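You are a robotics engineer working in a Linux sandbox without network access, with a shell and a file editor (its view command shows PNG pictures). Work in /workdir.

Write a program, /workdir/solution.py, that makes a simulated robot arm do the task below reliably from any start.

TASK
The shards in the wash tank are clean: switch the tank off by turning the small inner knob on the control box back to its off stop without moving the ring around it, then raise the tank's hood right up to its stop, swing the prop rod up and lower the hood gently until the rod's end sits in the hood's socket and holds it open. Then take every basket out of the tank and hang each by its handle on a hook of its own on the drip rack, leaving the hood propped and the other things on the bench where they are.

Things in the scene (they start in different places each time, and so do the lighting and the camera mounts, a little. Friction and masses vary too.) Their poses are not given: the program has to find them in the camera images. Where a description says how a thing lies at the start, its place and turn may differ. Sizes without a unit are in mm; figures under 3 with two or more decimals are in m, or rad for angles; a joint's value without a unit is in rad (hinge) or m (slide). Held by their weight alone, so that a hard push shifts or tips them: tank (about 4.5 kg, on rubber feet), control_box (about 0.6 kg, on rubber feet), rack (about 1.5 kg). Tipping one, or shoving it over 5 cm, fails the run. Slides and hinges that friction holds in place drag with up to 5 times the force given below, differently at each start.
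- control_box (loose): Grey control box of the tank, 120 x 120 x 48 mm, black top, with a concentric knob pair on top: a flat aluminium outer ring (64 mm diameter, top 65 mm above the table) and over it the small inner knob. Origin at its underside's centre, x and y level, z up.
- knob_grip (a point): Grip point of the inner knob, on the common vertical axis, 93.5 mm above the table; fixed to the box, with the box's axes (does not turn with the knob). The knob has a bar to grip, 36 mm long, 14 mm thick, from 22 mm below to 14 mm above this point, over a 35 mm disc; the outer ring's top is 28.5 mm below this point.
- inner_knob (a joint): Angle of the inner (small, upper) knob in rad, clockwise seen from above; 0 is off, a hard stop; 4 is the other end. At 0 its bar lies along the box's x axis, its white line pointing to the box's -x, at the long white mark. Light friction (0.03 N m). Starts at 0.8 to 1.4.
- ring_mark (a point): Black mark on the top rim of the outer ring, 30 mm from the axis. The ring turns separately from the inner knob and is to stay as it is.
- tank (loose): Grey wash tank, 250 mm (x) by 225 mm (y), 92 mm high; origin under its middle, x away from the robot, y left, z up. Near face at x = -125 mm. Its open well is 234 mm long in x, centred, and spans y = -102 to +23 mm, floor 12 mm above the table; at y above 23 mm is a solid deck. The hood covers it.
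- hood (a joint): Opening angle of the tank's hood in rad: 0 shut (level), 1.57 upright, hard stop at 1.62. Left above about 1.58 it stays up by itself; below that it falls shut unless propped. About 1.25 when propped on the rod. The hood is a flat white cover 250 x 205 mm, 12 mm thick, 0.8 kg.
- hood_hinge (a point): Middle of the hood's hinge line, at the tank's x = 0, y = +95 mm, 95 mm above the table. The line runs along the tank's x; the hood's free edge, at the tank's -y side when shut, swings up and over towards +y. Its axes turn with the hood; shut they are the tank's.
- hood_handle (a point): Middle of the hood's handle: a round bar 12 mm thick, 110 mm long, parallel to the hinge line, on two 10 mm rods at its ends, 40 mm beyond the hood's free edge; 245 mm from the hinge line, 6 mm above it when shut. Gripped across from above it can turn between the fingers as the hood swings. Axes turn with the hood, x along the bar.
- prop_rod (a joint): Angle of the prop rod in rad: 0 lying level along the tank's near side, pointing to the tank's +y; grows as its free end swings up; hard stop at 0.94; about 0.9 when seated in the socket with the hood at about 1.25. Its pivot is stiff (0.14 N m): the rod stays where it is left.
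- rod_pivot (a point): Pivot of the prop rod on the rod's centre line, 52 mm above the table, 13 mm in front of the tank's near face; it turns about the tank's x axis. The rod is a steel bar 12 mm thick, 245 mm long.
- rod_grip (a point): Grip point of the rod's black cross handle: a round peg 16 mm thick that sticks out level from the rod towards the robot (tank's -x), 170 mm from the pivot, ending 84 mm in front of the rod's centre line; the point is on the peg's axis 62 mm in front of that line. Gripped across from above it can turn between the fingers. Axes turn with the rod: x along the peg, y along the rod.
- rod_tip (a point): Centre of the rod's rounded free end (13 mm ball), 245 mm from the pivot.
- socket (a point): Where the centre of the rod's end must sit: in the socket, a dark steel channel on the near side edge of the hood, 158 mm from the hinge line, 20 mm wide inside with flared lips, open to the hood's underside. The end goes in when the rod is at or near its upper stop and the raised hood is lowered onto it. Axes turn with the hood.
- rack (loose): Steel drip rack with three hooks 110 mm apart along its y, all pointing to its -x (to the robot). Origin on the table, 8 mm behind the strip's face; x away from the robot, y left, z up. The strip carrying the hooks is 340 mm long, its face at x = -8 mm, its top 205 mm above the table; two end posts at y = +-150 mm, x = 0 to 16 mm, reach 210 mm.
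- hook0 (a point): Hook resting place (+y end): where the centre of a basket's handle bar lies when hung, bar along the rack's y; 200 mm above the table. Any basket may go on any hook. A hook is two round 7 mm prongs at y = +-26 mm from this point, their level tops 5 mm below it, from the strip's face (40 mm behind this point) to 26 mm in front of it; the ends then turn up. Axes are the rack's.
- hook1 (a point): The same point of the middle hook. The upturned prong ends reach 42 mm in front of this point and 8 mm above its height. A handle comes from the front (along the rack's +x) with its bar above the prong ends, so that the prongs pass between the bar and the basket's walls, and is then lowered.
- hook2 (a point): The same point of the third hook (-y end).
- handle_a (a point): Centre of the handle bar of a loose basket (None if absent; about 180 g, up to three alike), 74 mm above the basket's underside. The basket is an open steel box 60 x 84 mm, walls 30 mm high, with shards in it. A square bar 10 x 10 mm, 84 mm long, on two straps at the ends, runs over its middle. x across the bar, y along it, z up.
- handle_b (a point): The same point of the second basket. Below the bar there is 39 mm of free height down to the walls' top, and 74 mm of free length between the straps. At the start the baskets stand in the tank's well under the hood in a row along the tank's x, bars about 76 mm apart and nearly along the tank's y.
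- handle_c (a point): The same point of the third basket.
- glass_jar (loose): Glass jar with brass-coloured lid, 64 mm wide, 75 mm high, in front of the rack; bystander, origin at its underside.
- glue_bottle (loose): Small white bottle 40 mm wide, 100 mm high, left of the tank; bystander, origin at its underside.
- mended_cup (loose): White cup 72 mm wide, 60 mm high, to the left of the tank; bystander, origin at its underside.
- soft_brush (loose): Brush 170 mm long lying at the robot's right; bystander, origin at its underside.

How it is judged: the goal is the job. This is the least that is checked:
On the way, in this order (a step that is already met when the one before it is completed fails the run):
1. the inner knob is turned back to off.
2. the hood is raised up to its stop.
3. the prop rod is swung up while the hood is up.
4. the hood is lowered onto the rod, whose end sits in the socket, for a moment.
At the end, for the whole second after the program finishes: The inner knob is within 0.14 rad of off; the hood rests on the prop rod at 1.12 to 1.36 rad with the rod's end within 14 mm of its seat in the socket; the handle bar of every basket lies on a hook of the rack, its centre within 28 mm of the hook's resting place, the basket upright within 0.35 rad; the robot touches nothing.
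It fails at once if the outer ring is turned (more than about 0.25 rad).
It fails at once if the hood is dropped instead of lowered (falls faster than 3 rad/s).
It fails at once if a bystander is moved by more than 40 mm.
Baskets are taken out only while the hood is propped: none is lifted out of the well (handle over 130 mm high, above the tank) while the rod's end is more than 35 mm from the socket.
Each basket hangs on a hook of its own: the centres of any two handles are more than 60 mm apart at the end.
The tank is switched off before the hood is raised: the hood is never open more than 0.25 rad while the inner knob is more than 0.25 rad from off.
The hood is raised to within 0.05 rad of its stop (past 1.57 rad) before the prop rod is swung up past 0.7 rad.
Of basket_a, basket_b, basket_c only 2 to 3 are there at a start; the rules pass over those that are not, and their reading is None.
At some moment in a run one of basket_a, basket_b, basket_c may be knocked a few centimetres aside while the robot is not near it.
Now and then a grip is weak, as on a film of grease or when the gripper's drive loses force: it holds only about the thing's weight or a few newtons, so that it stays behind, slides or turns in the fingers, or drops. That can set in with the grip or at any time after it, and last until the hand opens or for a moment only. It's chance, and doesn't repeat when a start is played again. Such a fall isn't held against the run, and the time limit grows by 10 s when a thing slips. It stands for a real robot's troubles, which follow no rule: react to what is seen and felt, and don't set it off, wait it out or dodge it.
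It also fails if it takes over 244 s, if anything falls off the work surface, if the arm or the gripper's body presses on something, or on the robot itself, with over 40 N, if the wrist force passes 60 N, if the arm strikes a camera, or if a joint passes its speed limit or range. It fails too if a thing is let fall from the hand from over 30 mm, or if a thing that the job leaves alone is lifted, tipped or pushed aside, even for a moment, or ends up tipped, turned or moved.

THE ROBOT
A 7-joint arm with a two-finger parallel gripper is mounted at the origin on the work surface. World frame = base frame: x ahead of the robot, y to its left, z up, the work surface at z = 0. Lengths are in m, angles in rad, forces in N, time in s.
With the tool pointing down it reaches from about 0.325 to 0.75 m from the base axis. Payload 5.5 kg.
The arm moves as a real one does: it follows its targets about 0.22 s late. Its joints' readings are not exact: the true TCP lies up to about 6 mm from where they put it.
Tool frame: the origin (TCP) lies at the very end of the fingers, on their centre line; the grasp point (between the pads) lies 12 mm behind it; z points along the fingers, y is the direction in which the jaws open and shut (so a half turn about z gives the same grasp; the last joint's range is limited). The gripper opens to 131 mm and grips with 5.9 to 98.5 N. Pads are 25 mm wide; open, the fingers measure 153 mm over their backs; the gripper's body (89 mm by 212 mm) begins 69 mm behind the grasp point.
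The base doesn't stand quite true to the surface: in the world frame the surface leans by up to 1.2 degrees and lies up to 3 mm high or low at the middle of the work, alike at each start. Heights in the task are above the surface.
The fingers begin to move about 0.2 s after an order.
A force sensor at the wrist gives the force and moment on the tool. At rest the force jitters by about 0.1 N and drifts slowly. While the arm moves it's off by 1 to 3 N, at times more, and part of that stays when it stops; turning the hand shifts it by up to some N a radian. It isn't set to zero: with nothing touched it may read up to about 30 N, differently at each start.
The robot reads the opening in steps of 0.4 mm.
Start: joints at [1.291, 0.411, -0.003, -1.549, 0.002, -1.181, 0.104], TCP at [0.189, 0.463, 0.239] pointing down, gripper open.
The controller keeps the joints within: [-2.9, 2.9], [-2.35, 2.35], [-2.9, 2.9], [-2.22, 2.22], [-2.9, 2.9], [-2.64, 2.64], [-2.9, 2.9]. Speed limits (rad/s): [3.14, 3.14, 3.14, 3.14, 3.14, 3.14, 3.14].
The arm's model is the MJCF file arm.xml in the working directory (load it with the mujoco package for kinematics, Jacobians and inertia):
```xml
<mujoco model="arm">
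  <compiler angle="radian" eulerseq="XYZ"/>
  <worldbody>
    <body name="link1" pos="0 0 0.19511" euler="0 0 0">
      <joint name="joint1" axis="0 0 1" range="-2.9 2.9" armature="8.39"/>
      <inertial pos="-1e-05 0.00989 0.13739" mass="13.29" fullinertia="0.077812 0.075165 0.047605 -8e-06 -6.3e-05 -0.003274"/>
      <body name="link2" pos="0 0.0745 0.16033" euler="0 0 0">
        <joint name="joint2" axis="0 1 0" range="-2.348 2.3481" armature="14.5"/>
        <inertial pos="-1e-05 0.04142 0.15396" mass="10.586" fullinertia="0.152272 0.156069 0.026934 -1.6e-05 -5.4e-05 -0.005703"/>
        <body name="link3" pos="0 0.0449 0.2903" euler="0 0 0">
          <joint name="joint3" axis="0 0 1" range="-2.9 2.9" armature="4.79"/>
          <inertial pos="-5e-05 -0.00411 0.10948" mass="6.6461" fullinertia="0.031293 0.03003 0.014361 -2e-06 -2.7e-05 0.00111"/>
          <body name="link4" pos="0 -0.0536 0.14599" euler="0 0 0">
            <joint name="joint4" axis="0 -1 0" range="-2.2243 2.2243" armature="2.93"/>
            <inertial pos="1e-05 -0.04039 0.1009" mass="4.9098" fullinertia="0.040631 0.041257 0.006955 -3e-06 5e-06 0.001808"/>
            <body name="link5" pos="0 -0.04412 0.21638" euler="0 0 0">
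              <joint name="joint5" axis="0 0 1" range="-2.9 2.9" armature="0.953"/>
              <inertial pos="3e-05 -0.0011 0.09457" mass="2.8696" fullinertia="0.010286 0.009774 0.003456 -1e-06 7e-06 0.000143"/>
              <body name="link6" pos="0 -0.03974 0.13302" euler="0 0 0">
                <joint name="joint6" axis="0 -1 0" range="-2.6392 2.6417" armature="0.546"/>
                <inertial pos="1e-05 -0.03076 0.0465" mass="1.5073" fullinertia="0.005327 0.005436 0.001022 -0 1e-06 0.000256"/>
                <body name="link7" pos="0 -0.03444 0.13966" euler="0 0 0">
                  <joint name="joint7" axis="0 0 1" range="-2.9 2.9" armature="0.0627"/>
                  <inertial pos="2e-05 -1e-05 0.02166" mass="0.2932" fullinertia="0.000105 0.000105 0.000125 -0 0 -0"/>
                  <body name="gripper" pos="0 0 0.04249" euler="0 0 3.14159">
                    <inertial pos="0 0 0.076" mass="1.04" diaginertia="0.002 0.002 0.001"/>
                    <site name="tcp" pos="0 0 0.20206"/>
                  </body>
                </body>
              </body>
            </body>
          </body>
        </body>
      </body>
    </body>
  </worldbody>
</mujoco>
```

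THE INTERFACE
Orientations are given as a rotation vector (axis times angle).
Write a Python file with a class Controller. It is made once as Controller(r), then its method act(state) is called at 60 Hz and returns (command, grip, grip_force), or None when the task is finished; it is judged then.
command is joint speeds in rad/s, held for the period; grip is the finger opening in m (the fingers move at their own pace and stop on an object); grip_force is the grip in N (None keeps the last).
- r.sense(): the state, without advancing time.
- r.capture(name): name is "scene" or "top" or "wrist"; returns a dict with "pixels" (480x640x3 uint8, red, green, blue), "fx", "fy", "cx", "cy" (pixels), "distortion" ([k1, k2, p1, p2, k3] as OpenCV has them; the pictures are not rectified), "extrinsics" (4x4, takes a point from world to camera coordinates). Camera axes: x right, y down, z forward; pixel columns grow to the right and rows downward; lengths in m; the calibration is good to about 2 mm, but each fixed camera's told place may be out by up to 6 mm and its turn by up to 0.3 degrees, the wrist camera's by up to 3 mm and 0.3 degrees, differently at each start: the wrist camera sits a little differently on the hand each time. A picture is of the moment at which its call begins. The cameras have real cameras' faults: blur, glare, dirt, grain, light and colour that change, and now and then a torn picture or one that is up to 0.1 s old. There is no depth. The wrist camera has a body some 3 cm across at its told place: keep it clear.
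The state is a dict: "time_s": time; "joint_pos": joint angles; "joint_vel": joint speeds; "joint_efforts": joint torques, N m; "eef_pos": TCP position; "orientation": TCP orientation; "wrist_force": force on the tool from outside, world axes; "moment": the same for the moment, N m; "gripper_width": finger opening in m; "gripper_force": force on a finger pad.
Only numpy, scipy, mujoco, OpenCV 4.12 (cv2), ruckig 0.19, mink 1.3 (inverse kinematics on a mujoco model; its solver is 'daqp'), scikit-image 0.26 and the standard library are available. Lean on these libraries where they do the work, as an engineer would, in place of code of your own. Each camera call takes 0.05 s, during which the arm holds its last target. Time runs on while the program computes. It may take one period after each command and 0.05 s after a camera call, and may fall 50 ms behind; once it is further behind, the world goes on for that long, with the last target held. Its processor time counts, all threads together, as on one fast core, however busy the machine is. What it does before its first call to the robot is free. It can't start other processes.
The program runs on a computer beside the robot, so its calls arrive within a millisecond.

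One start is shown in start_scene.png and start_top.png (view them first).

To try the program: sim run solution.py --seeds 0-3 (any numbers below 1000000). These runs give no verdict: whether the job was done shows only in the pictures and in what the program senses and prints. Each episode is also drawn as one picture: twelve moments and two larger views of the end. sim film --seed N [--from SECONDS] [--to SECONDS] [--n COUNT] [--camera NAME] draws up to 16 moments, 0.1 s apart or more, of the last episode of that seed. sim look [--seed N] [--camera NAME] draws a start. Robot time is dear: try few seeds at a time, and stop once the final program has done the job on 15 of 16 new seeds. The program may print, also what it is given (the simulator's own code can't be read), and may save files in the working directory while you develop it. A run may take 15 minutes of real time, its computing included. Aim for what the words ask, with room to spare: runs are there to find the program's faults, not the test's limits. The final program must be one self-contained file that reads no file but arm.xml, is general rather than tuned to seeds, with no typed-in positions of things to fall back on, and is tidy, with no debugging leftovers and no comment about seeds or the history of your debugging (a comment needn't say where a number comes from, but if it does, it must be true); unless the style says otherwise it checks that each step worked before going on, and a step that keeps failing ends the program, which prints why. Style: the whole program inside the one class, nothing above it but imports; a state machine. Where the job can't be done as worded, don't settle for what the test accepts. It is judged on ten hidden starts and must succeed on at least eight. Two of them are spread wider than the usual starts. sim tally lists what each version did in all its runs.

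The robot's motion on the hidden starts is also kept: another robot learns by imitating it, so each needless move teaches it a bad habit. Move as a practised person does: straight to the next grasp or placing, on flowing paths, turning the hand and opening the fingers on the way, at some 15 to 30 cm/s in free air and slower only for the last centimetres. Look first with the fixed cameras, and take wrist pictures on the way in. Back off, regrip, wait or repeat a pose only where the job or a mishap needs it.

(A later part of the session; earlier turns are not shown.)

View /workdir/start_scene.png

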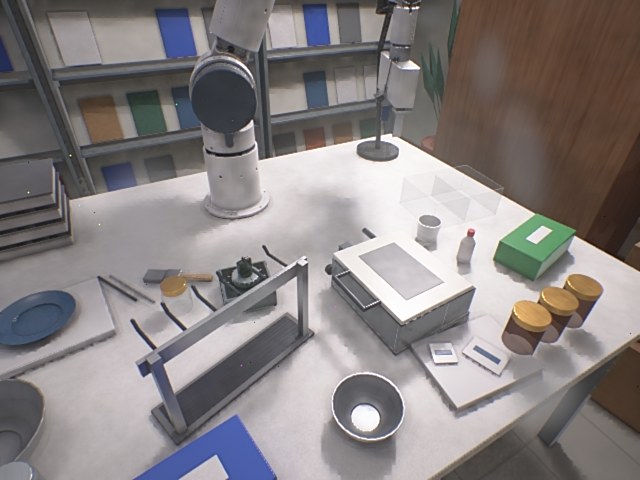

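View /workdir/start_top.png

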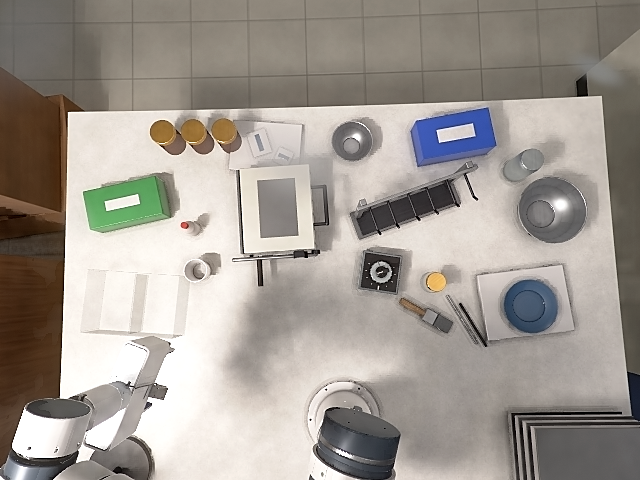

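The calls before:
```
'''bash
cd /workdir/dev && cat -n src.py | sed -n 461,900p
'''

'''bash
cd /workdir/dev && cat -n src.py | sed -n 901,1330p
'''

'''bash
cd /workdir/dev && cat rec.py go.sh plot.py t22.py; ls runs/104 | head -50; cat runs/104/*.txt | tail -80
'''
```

```text
   461	                continue
   462	            jac, strength = rows[mine], seen.strength[mine]
   463	            start = jac @ change
   464	            where = self.align(strength, start, jac @ cov @ jac.T)
   465	            for window in (1.5, 1.0):
   466	                peak, contrast = self.nearest_peak(strength, where, window)
   467	                for _ in range(2):
   468	                    weight = contrast / (1 + ((peak - where) / 0.5) ** 2) ** 2 / 0.6 ** 2
   469	                    information = jac.T @ (weight[:, None] * jac)
   470	                    posterior = np.linalg.solve(np.eye(len(cov)) + cov @ information, cov)
   471	                    step = posterior @ (jac.T @ (weight * (peak - start)))
   472	                    where = start + jac @ step
   473	            found[thing] = np.mean((contrast > 0.3) & (np.abs(peak - where) < 0.7))
   474	            if found[thing] > self.SEEN:
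   475	                change += step
   476	                cov = (posterior + posterior.T) / 2
   477	        self.x += change[:count]
   478	        self.cov = cov[:count, :count]
   479	        return found
   480	
   481	    def align(self, strength, start, cov):
   482	        """Best joint shift of a thing's edge pieces, searched along its three least known motions."""
   483	        score = strength / (strength + 0.05)
   484	        variances, modes = eigh(cov, subset_by_index=(len(cov) - 3, len(cov) - 1))
   485	        modes = modes * np.sqrt(np.maximum(variances, 0))
   486	        steps = np.clip(np.ceil(3 * np.abs(modes).max(0)), 1, (7, 9, 20)).astype(int)
   487	        trials = np.stack(np.meshgrid(*(np.linspace(-3, 3, 2 * n + 1) for n in steps)), -1).reshape(-1, 3)
   488	        shifts = start + trials @ modes.T
   489	        cells = np.clip(np.rint(2 * (shifts + self.SCAN)).astype(int), 0, score.shape[1] - 1)
   490	        total = score[np.arange(len(start)), cells].sum(1) - 0.3 * np.sum(trials ** 2, axis=1)
   491	        return shifts[np.argmax(total)]
   492	
   493	    def nearest_peak(self, strength, where, window):
   494	        """Sub-pixel place and contrast (0 to 1) of the strongest edge near each expected place."""
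   495	        offsets = np.arange(1, strength.shape[1] - 1) / 2 - self.SCAN
   496	        before, middle, after = strength[:, :-2], strength[:, 1:-1], strength[:, 2:]
   497	        distance = (offsets - where[:, None]) / window
   498	        merit = middle * (middle > before) * (middle >= after) * np.maximum(1 - distance ** 2 / 1.5, 0)
   499	        best = np.arange(len(where)), merit.argmax(1)
   500	        a, b, c = before[best], middle[best], after[best]
   501	        valid = merit[best] > 0
   502	        peak = offsets[best[1]] + 0.25 * (c - a) / np.maximum(2 * b - a - c, 1e-9)
   503	        return np.where(valid, peak, where), valid * b ** 2 / (b ** 2 + 0.025 ** 2)
   504	
   505	    def search(self, view, things, frame, area, height, yaws, cell, bright=False):
   506	        """Score (yaw, x, y) for a thing standing anywhere in an area of a frame, by its level edges.
   507	
   508	        bright says that the thing is brighter than what lies behind it.
   509	        """
   510	        x, joints = self.x.copy(), self.joints(things[0])
   511	        x[[self.index[f"{name}.z"] for name in self.BASKETS]] = self.PARKED
   512	        middle = self.standing(frame, *np.mean(area, axis=1), height, np.mean(yaws))
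   513	        x[joints] = middle if len(joints) == 6 else middle[[0, 1, 3]]
   514	        self.pose_model(x, view.state)
   515	        origin = self.placement(things[0])
   516	        ids, centre, half, out = self.outline(things, self.placement(view.camera)[:3, 3], arm=False)
   517	        centre, half, out = (v @ origin[:3, :3] for v in (centre - origin[:3, 3], half, out))
   518	        flat = (np.abs(half[:, 2]) < 1e-4) & (np.hypot(*out[:, :2].T) > 0.1)
   519	        centre, half, out, sign = centre[flat], half[flat], out[flat], self.edges.sign[ids[flat]]
   520	        sign = np.where(sign == 0, -int(bright), sign)
   521	        facing = np.arctan2(half[:, 0], -half[:, 1])
   522	        facing += np.pi * (out[:, 0] * np.cos(facing) + out[:, 1] * np.sin(facing) < 0)
   523	        levels = np.round(centre[:, 2] / 0.004) * 0.004
   524	
   525	        pad = int(np.hypot(*centre[:, :2].T).max(initial=0) / cell) + 2
   526	        xs, ys = (low + cell * np.arange(-pad, round((high - low) / cell) + pad + 1) for low, high in area)
   527	        shades, slopes = np.sqrt(view.grey), {}
   528	        for level in np.unique(levels):
   529	            gradient = np.array(np.gradient(self.sample(view, shades, self.plane(frame, xs, ys, height + level))))
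   530	            slopes[level] = gradient / (np.hypot(*gradient) + 6 * cell)
   531	        size = len(xs) - 2 * pad, len(ys) - 2 * pad
   532	        scores = np.zeros((len(yaws), *size), np.float32)
   533	        for score, yaw in zip(scores, yaws):
   534	            cells = np.rint(Rotation.from_euler("z", yaw).apply(centre)[:, :2] / cell).astype(int) + pad
   535	            for (i, j), level, angle, polarity in zip(cells, levels, facing + yaw, sign):
   536	                gx, gy = slopes[level][:, i:i + size[0], j:j + size[1]]
   537	                across = cv2.addWeighted(gx, np.cos(angle), gy, np.sin(angle), 0)
   538	                score += across * np.float32(polarity) if polarity else np.abs(across)
   539	        return scores / max(len(centre), 1), xs[pad:-pad], ys[pad:-pad]
   540	
   541	    def glance(self, cameras, things=()):
   542	        """Take new pictures and review them."""
   543	        self.views = [view for view in map(self.shoot, cameras) if view]
   544	        return self.review(things)
   545	
   546	    def review(self, things):
   547	        """Update from the latest pictures; returns the best share of edges found for each thing."""
   548	        found = Counter()
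   549	        for view in self.views:
   550	            found |= Counter(self.look(view, things))
   551	        return found
   552	
   553	    def angle_of(self, name, guess, low, high):
   554	        """Angle of the hood or the rod in the latest pictures: near a guess, or else anywhere in a range."""
   555	        self.assume(name, guess, 0.02)
   556	        if self.review([name])[name] < 0.5:
   557	            angles = np.arange(low, high, 0.02)
   558	            scores = np.zeros(len(angles))
   559	            for (i, angle), view in product(enumerate(angles), self.views):
   560	                self.assume(name, angle, 0)
   561	                seen = self.measure(view, [name])
   562	                if seen:
   563	                    scores[i] += np.sum(self.nearest_peak(seen.strength, np.zeros(len(seen.ids)), 1.2)[1] - 0.45)
   564	            self.assume(name, angles[np.argmax(scores)], 0.015)
   565	            self.review([name])
   566	        return self.x[self.joints(name)[0]]
   567	
   568	    def hood_angle(self, guess):
   569	        return -self.angle_of("hood", -guess, -1.64, 0.01)
   570	
   571	    def rod_angle(self, guess):
   572	        return self.angle_of("rod", guess, 0, 0.97)
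   573	
   574	    def propped(self):
   575	        """Whether one of up to two new looks shows the hood resting on the rod, its end in the socket."""
   576	        for _ in range(2):
   577	            self.glance(self.FIXED, ["tank", "hand"])
   578	            hood, rod = self.hood_angle(self.HOOD_PROPPED), self.rod_angle(self.ROD_UP)
   579	            print("propped %.3f %.3f" % (hood, rod))  # DEBUG
   580	            if abs(hood - self.HOOD_PROPPED) < 0.04 and abs(rod - self.ROD_UP) < 0.05:
   581	                return True
   582	        return False
   583	
   584	    def streak(self, view, angles, radii, height):
   585	        """How much brighter than its flanks a radial line on the control box is, at each angle from off."""
   586	        self.pose_model(self.x, view.state)
   587	        box = self.placement("box")
   588	        line = np.array([(-r, y, height) for y in (-0.0045, 0, 0.0045) for r in np.linspace(*radii, 6)])
   589	        points = np.einsum("aij,nj->ani", Rotation.from_euler("z", angles[:, None]).as_matrix(), line)
   590	        shades = self.sample(view, view.grey, points @ box[:3, :3].T + box[:3, 3])
   591	        left, middle, right = shades.reshape(-1, 3, 6).mean(2).T
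   592	        return middle - (left + right) / 2
   593	
   594	    def read_knob(self, views, angles):
   595	        """Set the knob's angle from its white line; returns how clear that line and the off mark are."""
   596	        line = sum(self.streak(view, angles, (0.005, 0.015), 0.1075) for view in views)
   597	        mark = sum(self.streak(view, np.zeros(1), (0.039, 0.047), 0.048)[0] for view in views)
   598	        self.assume("knob", angles[np.argmax(line)], 0.05)
   599	        return line.max() + mark
   600	
   601	    def basket_map(self, frame, area, height, yaws, cell):
   602	        """Score (yaw, x, y) for a basket standing in an area, from the pictures that show each place.
   603	
   604	        The edges tell little along the bar; the red stripe of the shard in the basket's middle does.
   605	        """
   606	        total, weight = 0, 0.2
   607	        for view in self.views:
   608	            scores, xs, ys = self.search(view, self.BASKETS[-1:], frame, area, height, yaws, cell, frame == "tank")
   609	            wide = (np.pad(v, 8, "reflect", reflect_type="odd") for v in (xs, ys))
   610	            colour = self.sample(view, view.pixels, self.plane(frame, *wide, height - 0.047))
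   611	            red = colour @ (1, -0.5, -0.5) / (gaussian_filter(colour.mean(2), 0.008 / cell) + 30)
   612	            stripe = (gaussian_filter(red, 0.004 / cell) - gaussian_filter(red, 0.014 / cell))[8:-8, 8:-8]
   613	            bars = np.array([self.plane(frame, xs[::4], ys[::4] + end, height + 0.008) for end in (-0.03, 0, 0.03)])
   614	            clear = self.in_sight(self.placement(view.camera)[:3, 3], bars.reshape(-1, 3)).reshape(bars.shape[:3])
   615	            share = cv2.resize(gaussian_filter(clear.mean(0), 1), (len(ys), len(xs))) ** 2
   616	            total, weight = total + share * (scores + 0.3 * np.tanh(stripe / 0.07)), weight + share
   617	        return total / weight, xs, ys
   618	
   619	    def well_map(self):
   620	        return self.basket_map("tank", ((-0.09, 0.09), (-0.064, -0.014)), 0.086, self.WELL_YAWS, 0.002)
   621	
   622	    def find_in_well(self, names):
   623	        """Give names to the baskets seen in the well; returns the names used.
   624	
   625	        Those by the rod or the hood come first: the hand leans to grip them, so they need the near hooks.
   626	        """
   627	        scores, xs, ys = self.well_map()
   628	        places, least = [], max(0.29, 0.62 * scores.max())
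   629	        while len(places) < len(names) and scores.max() > least:
   630	            k, i, j = np.unravel_index(scores.argmax(), scores.shape)
   631	            print("(%.2f %.3f %.3f %.2f)" % (scores.max(), xs[i], ys[j], self.WELL_YAWS[k]), end=" ")  # DEBUG
   632	            places.append((xs[i], ys[j], 0.086, self.WELL_YAWS[k]))
   633	            scores[:, np.abs(xs - xs[i]) < 0.055] = 0
   634	        print("next %.2f" % scores.max())  # DEBUG
   635	        for name, place in zip(names, sorted(places, key=lambda place: (place[0] > -0.045, -place[1]))):
   636	            self.assume(name, self.standing("tank", *place), (0.002, 0.002, 0, 0.03, 0, 0))
   637	        self.review(names)
   638	        return names[:len(places)]
   639	
   640	    def find_on_bench(self, name, near):
   641	        """Whether both fixed cameras show a basket standing on the bench near a point; if so it gets the name."""
   642	        for middle in (0, np.pi / 2):
   643	            yaws = middle + np.linspace(-np.pi / 4, np.pi / 4, 16, endpoint=False)
   644	            scores, xs, ys = self.basket_map("bench", np.add.outer(near, (-0.15, 0.15)), 0.075, yaws, 0.003)
   645	            for _ in range(8):
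   646	                k, i, j = np.unravel_index(scores.argmax(), scores.shape)
   647	                scores[:, max(i - 6, 0):i + 7, max(j - 6, 0):j + 7] = 0
   648	                before = self.x.copy(), self.cov.copy()
   649	                self.assume(name, self.standing("bench", xs[i], ys[j], 0.075, yaws[k]),
   650	                            (0.003, 0.003, 0.002, 0.05, 0.02, 0.02))
   651	                if min(self.look(view, [name]).get(name, 0) for view in self.views) > 0.6:
   652	                    return True
   653	                self.x, self.cov = before
   654	        return False
   655	
   656	    def knocked(self, name):
   657	        """Whether a new picture of a fixed camera shows a basket in the well clearly off its place."""
   658	        if not self.views or self.views[0].camera not in self.FIXED:
   659	            return False
   660	        scores, xs, ys = self.well_map()
   661	        self.pose_model(self.x, self.state)
   662	        x, y = (np.linalg.inv(self.placement("tank")) @ self.placement(name))[:2, 3]
   663	        nearby = scores[:, np.abs(xs - x) < 0.045].max(initial=0)
   664	        there = scores[:, np.abs(xs - x) < 0.005][:, :, np.abs(ys - y) < 0.007].max(initial=0)
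   665	        return nearby > 0.4 and nearby > there + 0.15
   666	
   667	    def hangs(self, hook, name):
   668	        """Whether one of up to three new pictures shows a basket hanging square on a hook."""
   669	        for _ in range(3):
   670	            self.assume(name, self.standing("rack", *self.HOOKS[hook], 0), (0.005, 0.003, 0.0005, 0.02, 0.03, 0.005))
   671	            share = self.glance(["scene"], [name])[name]
   672	            print("hangs", hook, round(share, 2))  # DEBUG
   673	            if share > 0.4:
   674	                return True
   675	        return False
   676	
   677	    # ------------------------------------------------------------------ planning
   678	
   679	    def anchor(self, frame, loaded=False):
   680	        """Express poses in a thing's frame from now on: those of the hand, or of the basket in it."""
   681	        self.frame, self.loaded = frame, loaded
   682	        self.steady, self.easing = self.x.copy(), self.x.copy()
   683	
   684	    def frames(self, joint_pos):
   685	        """The anchor's frame in the world, and the TCP in the frame that poses place."""
   686	        self.pose_model(self.steady, dict(self.state, joint_pos=joint_pos))
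   687	        if self.loaded:
   688	            return self.placement(self.frame), np.linalg.inv(self.placement("held")) @ self.placement("hand")
   689	        return self.placement(self.frame), self.transform(np.diag([1, -1, -1]), (0, 0, -0.012))
   690	
   691	    def pose_at(self, joint_pos):
   692	        """The pose that some joint readings give."""
   693	        base, tool = self.frames(joint_pos)
   694	        local = np.linalg.inv(base) @ self.placement("hand") @ np.linalg.inv(tool)
   695	        return np.r_[local[:3, 3], Rotation.from_matrix(local[:3, :3]).as_euler("ZXY")]
   696	
   697	    def tcp_at(self, poses):
   698	        """World transforms of the TCP for some poses."""
   699	        base, tool = self.frames(self.target)
   700	        local = np.tile(np.eye(4), (len(poses), 1, 1))
   701	        local[:, :3, :3], local[:, :3, 3] = Rotation.from_euler("ZXY", poses[:, 3:]).as_matrix(), poses[:, :3]
   702	        return base @ local @ tool
   703	
   704	    def ik_step(self, joints, tcp):
   705	        """Change of the joints that brings the TCP towards a transform."""
   706	        self.arm.update(joints)
   707	        self.tcp_task.set_target(mink.SE3.from_matrix(tcp))
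   708	        return mink.solve_ik(self.arm, [self.tcp_task, self.elbow_task], 1.0, "daqp", 1e-5, limits=self.arm_limits)
   709	
   710	    @staticmethod
   711	    def bearing(tcp):
   712	        return np.arctan2(tcp[1, 3], tcp[0, 3])
   713	
   714	    def twist(self, tcp):
   715	        """About the angle that the last joint has at a TCP transform."""
   716	        return (self.bearing(tcp) - np.arctan2(tcp[1, 0], tcp[0, 0]) + np.pi) % (2 * np.pi) - np.pi
   717	
   718	    def reachable(self, tcp):
   719	        """Whether the arm reaches a TCP transform with room left in its elbow and wrist."""
   720	        joints = np.array([self.bearing(tcp), 0.6, 0, -1.3, 0, -1.2, np.clip(self.twist(tcp), -2.8, 2.8)])
   721	        for _ in range(12):
   722	            step = self.ik_step(joints, tcp)
   723	            joints = joints + step / max(1, 2 * np.abs(step).max())
   724	            if np.abs(step).max() < 0.01:
   725	                error = np.linalg.norm(self.tcp_task.compute_error(self.arm)[:3])
   726	                return error < 0.01 and -2.15 < joints[3] < -0.3 and joints[5] < -0.15 and abs(joints[6]) < 2.75
   727	        return False
   728	
   729	    def clearance(self, poses, opening, joint=None, angles=()):
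   730	        """Gaps to the things at each pose, in two rows: of the hand's body, and of its fingers and load.
   731	
   732	        A joint may be given with its angle at each pose.
   733	        """
   734	        tcps = self.tcp_at(poses)
   735	        ghost = np.c_[tcps[:, :3, 3], Rotation.from_matrix(tcps[:, :3, :3]).as_euler("ZYX")]
   736	        qpos = self.data.qpos
   737	        qpos[self.joints("load")] = self.x[self.joints("held")]
   738	        qpos[[self.index["ghost/left.y"], self.index["ghost/right.y"]]] = opening / 2, -opening / 2
   739	        of_body = self.model.geom_bodyid == self.model.body("ghost").id
   740	        ids, gaps = self.joints("ghost"), np.full((2, len(poses)), self.ROOM)
   741	        for i, values in enumerate(ghost):
   742	            qpos[ids] = values
   743	            if joint:
   744	                qpos[self.index[joint]] = angles[i]
   745	            mujoco.mj_kinematics(self.model, self.data)
   746	            mujoco.mj_collision(self.model, self.data)
   747	            contact = self.data.contact
   748	            np.minimum.at(gaps[:, i], 1 - of_body[contact.geom].any(1), contact.dist)
   749	        return gaps
   750	
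   751	    @staticmethod
   752	    def cheapest(options, penalty):
   753	        """The option with the least cost plus penalty, from (cost, option) pairs; None if none will do.
   754	
   755	        penalty(option, allowed) may give up with infinity once it exceeds allowed.
   756	        """
   757	        best, least = None, np.inf
   758	        for cost, option in sorted(options, key=lambda pair: pair[0]):
   759	            if cost >= least:
   760	                break
   761	            total = cost + penalty(option, least - cost)
   762	            if total < least:
   763	                best, least = option, total
   764	        return best
   765	
   766	    def choose_stroke(self, stroke, options, opening, joint=None, angles=()):
   767	        """The poses stroke(*option) for the cheapest of (cost, option) pairs that is clear and in reach.
   768	
   769	        The joint that the stroke moves passes through the angles.
   770	        """
   771	        def penalty(option, allowed):
   772	            poses = stroke(*option)
   773	            way_in = poses[0] + np.outer((0.02, 0.04), self.backwards(poses[0]))
   774	            trials, values = np.vstack([way_in, poses[::4]]), np.r_[angles[:1], angles[:1], angles[::4]]
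   775	            # Most options fail at the grasp itself, so that is tried first.
   776	            for some in (slice(2, 3), slice(None)):
   777	                body, fingers = self.clearance(trials[some], opening, joint, values[some])
   778	                gaps = np.array([body.min(), min(*fingers[:3], fingers[-1])])
   779	                cost = 200 * np.maximum((0.012, 0.009) - gaps, 0).sum()
   780	                if cost >= allowed or gaps.min() < -0.002:
   781	                    return np.inf
   782	            return cost if all(map(self.reachable, self.tcp_at(trials[[-1, 2, 1, len(trials) // 2]]))) else np.inf
   783	
   784	        best = self.cheapest(options, penalty)
   785	        return None if best is None else stroke(*best)
   786	
   787	    @staticmethod
   788	    def backwards(pose):
   789	        """Unit change of pose that draws the hand back along its fingers."""
   790	        return np.r_[Rotation.from_euler("ZXY", pose[3:]).as_matrix()[:, 2], 0, 0, 0]
   791	
   792	    @staticmethod
   793	    def lengths(path):
   794	        """Distance along a path; a turn counts as the way of a point some 0.2 m from its axis."""
   795	        steps = np.diff(path, axis=0) * (1, 1, 1, 0.17, 0.25, 0.25)
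   796	        return np.r_[0, np.cumsum(np.linalg.norm(steps, axis=1) + 1e-9)]
   797	
   798	    @staticmethod
   799	    def curve(points, count):
   800	        """Quadratic spline from the first point to the last that rounds the corners between."""
   801	        knots = np.r_[0, 0, np.linspace(0, 1, len(points) - 1), 1, 1]
   802	        return BSpline(knots, np.array(points), 2)(np.linspace(0, 1, count))
   803	
   804	    def timing(self, path, speed=0.28, creep=0.05, zone=0.0, accel=0.7):
   805	        """Time and distance at the points of a path: slower in bends, easing to creep over the last zone."""
   806	        along = self.lengths(path)
   807	        steps = np.diff(along)
   808	        heading = np.diff(path[:, :3], axis=0) / steps[:, None]
   809	        bend = np.r_[0, np.linalg.norm(np.diff(heading, axis=0), axis=1) / steps[1:], 0]
   810	        limit = np.clip(1.0 / (bend + 1e-6), 0.1 ** 2, None)
   811	        limit = np.minimum(limit, np.minimum(speed, creep + 3 * np.maximum(along[-1] - along - zone, 0)) ** 2)
   812	        limit[[0, -1]] = 0
   813	        ramp = 2 * accel * along
   814	        limit = np.minimum(ramp + np.minimum.accumulate(limit - ramp),
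   815	                           np.minimum.accumulate((limit + ramp)[::-1])[::-1] - ramp)
   816	        speeds = np.sqrt(np.maximum(limit, 0))
   817	        return np.r_[0, np.cumsum(2 * steps / (speeds[1:] + speeds[:-1] + 1e-9))], along
   818	
   819	    def route(self, exits, arriving, opening, landing=()):
   820	        """Quickest clear curve that starts along one of the exits and ends through the poses arriving.
   821	
   822	        An exit is a list of shifts from the present pose; with room all round, none is needed.
   823	        The curve goes on through the poses landing, where it is meant to touch.
   824	        """
   825	        # Turn the hand the way round that keeps the last joint in its range.
   826	        ends = np.array([self.pose_at(self.target), arriving[-1]])
   827	        turn = np.diff([self.bearing(tcp) - self.twist(tcp) for tcp in self.tcp_at(ends)])[0]
   828	        ends[0, 3] += 2 * np.pi * np.round((ends[1, 3] - ends[0, 3] - turn) / (2 * np.pi))
   829	        end_gaps = self.clearance(ends, opening)
   830	        if end_gaps[:, 0].min() >= self.ROOM:
   831	            exits = [*exits, [0.1 * (ends[1] - ends[0]) * (1, 1, 0, 1, 1, 1)]]
   832	
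   833	        def options():
   834	            for shifts, early, late in product(exits, (0, 0.04, 0.1), (0, 0.04, 0.1, 0.22)):
   835	                leaving = [ends[0] + shift for shift in (0, *shifts)]
   836	                first, last = leaving[-1] + early * self.UP, arriving[0] + late * self.UP
   837	                way = last[:2] - first[:2]
   838	                side = np.r_[way[1], -way[0], 0, 0, 0, 0] / (np.linalg.norm(way) + 0.01)
   839	                for aside in (0, 0.05, -0.05, 0.1, -0.1, 0.17, -0.17):
   840	                    via = [(first + last) / 2 + aside * side] if aside else []
   841	                    yield [*leaving[:-1], first, *via, last, *arriving[1:]]
   842	
   843	        def penalty(points, allowed):
   844	            path = self.curve(points, 100)
   845	            along = self.lengths(path)
   846	            path = path[np.searchsorted(along, np.arange(0.005, along[-1], 0.015))]
   847	            # The gaps that the ends allow should widen away from them; a basket first passes walls and prongs.
   848	            away = np.maximum(np.linalg.norm(path[:, None, :3] - ends[:, :3], axis=2) - 0.08 * self.loaded, 0)
   849	            wanted = np.min(np.minimum(0.8 * end_gaps, 0.008)[:, None] + 0.12 * away, axis=2).clip(max=self.ROOM)
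   850	            # The wrist must stay within the arm's reach from the shoulder.
   851	            stretch = np.linalg.norm(self.tcp_at(path) @ (0, 0, -0.384, 1) - (0, 0, 0.355, 1), axis=1)
   852	            beyond = max(stretch.max() - 0.775, 0.375 - stretch.min(), 0)
   853	            gaps = self.clearance(path, opening)
   854	            return 200 * beyond + np.sum(np.maximum(wanted - gaps, 0) * np.where(gaps < 0.003, 400, 100))
   855	
   856	        priced = [(self.timing(self.curve(points, 40))[0][-1], points) for points in options()]
   857	        return self.curve([*self.cheapest(priced, penalty), *landing], 200)
   858	
   859	    # ------------------------------------------------------------------ moving
   860	
   861	    def drive(self, joints):
   862	        """Joint speeds that bring the arm's target towards some joint readings."""
   863	        step = joints - self.target
   864	        step /= max(1, np.abs(step).max() / (2.5 * self.PERIOD))
   865	        self.target = self.target + step
   866	        return step / self.PERIOD
   867	
   868	    def felt(self):
   869	        """Force on the tool since the last tare, in the anchor's axes."""
   870	        return (self.force - self.tare) @ self.placement(self.frame)[:3, :3]
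   871	
   872	    def wait(self, seconds):
   873	        end = self.robot.sense()["time_s"] + seconds
   874	        while self.state["time_s"] < end:
   875	            yield np.zeros(7)
   876	
   877	    def follow(self, path, event=None, watch=(), sight=0.3, adjust=None, **pace):
   878	        """Move along a path, bending it to sightings of the things watched over the last distance sight.
   879	
   880	        event(distance left) is asked at each step; its first true answer ends the move and is
   881	        returned. After "stop" or "bump" the target, which leads the arm, is taken back to it.
   882	        adjust(pose) may alter each pose.
   883	        """
   884	        times, along = self.timing(path, **pace)
   885	        self.state, self.views = self.robot.sense(), []
   886	        clock, before, next_look, cameras = 0, self.state["time_s"] - self.PERIOD, 0.3, cycle(self.eyes)
   887	        while clock < times[-1]:
   888	            elapsed = min(self.state["time_s"] - before, 0.075)
   889	            clock, before = clock + elapsed, self.state["time_s"]
   890	            left = along[-1] - np.interp(clock, times, along)
   891	            answer = event and event(left)
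   892	            if answer:
   893	                arm = self.state["joint_pos"]
   894	                while answer in ("stop", "bump") and np.abs(arm - self.target).max() > 1e-6:
   895	                    yield self.drive(arm)
   896	                return answer
   897	            if watch:
   898	                # New estimates are eased in, so that they do not jerk the arm.
   899	                self.easing += (self.x - self.easing) * min(10 * elapsed, 1)
   900	                self.steady += (self.easing - self.steady) * min(10 * elapsed, 1)
```

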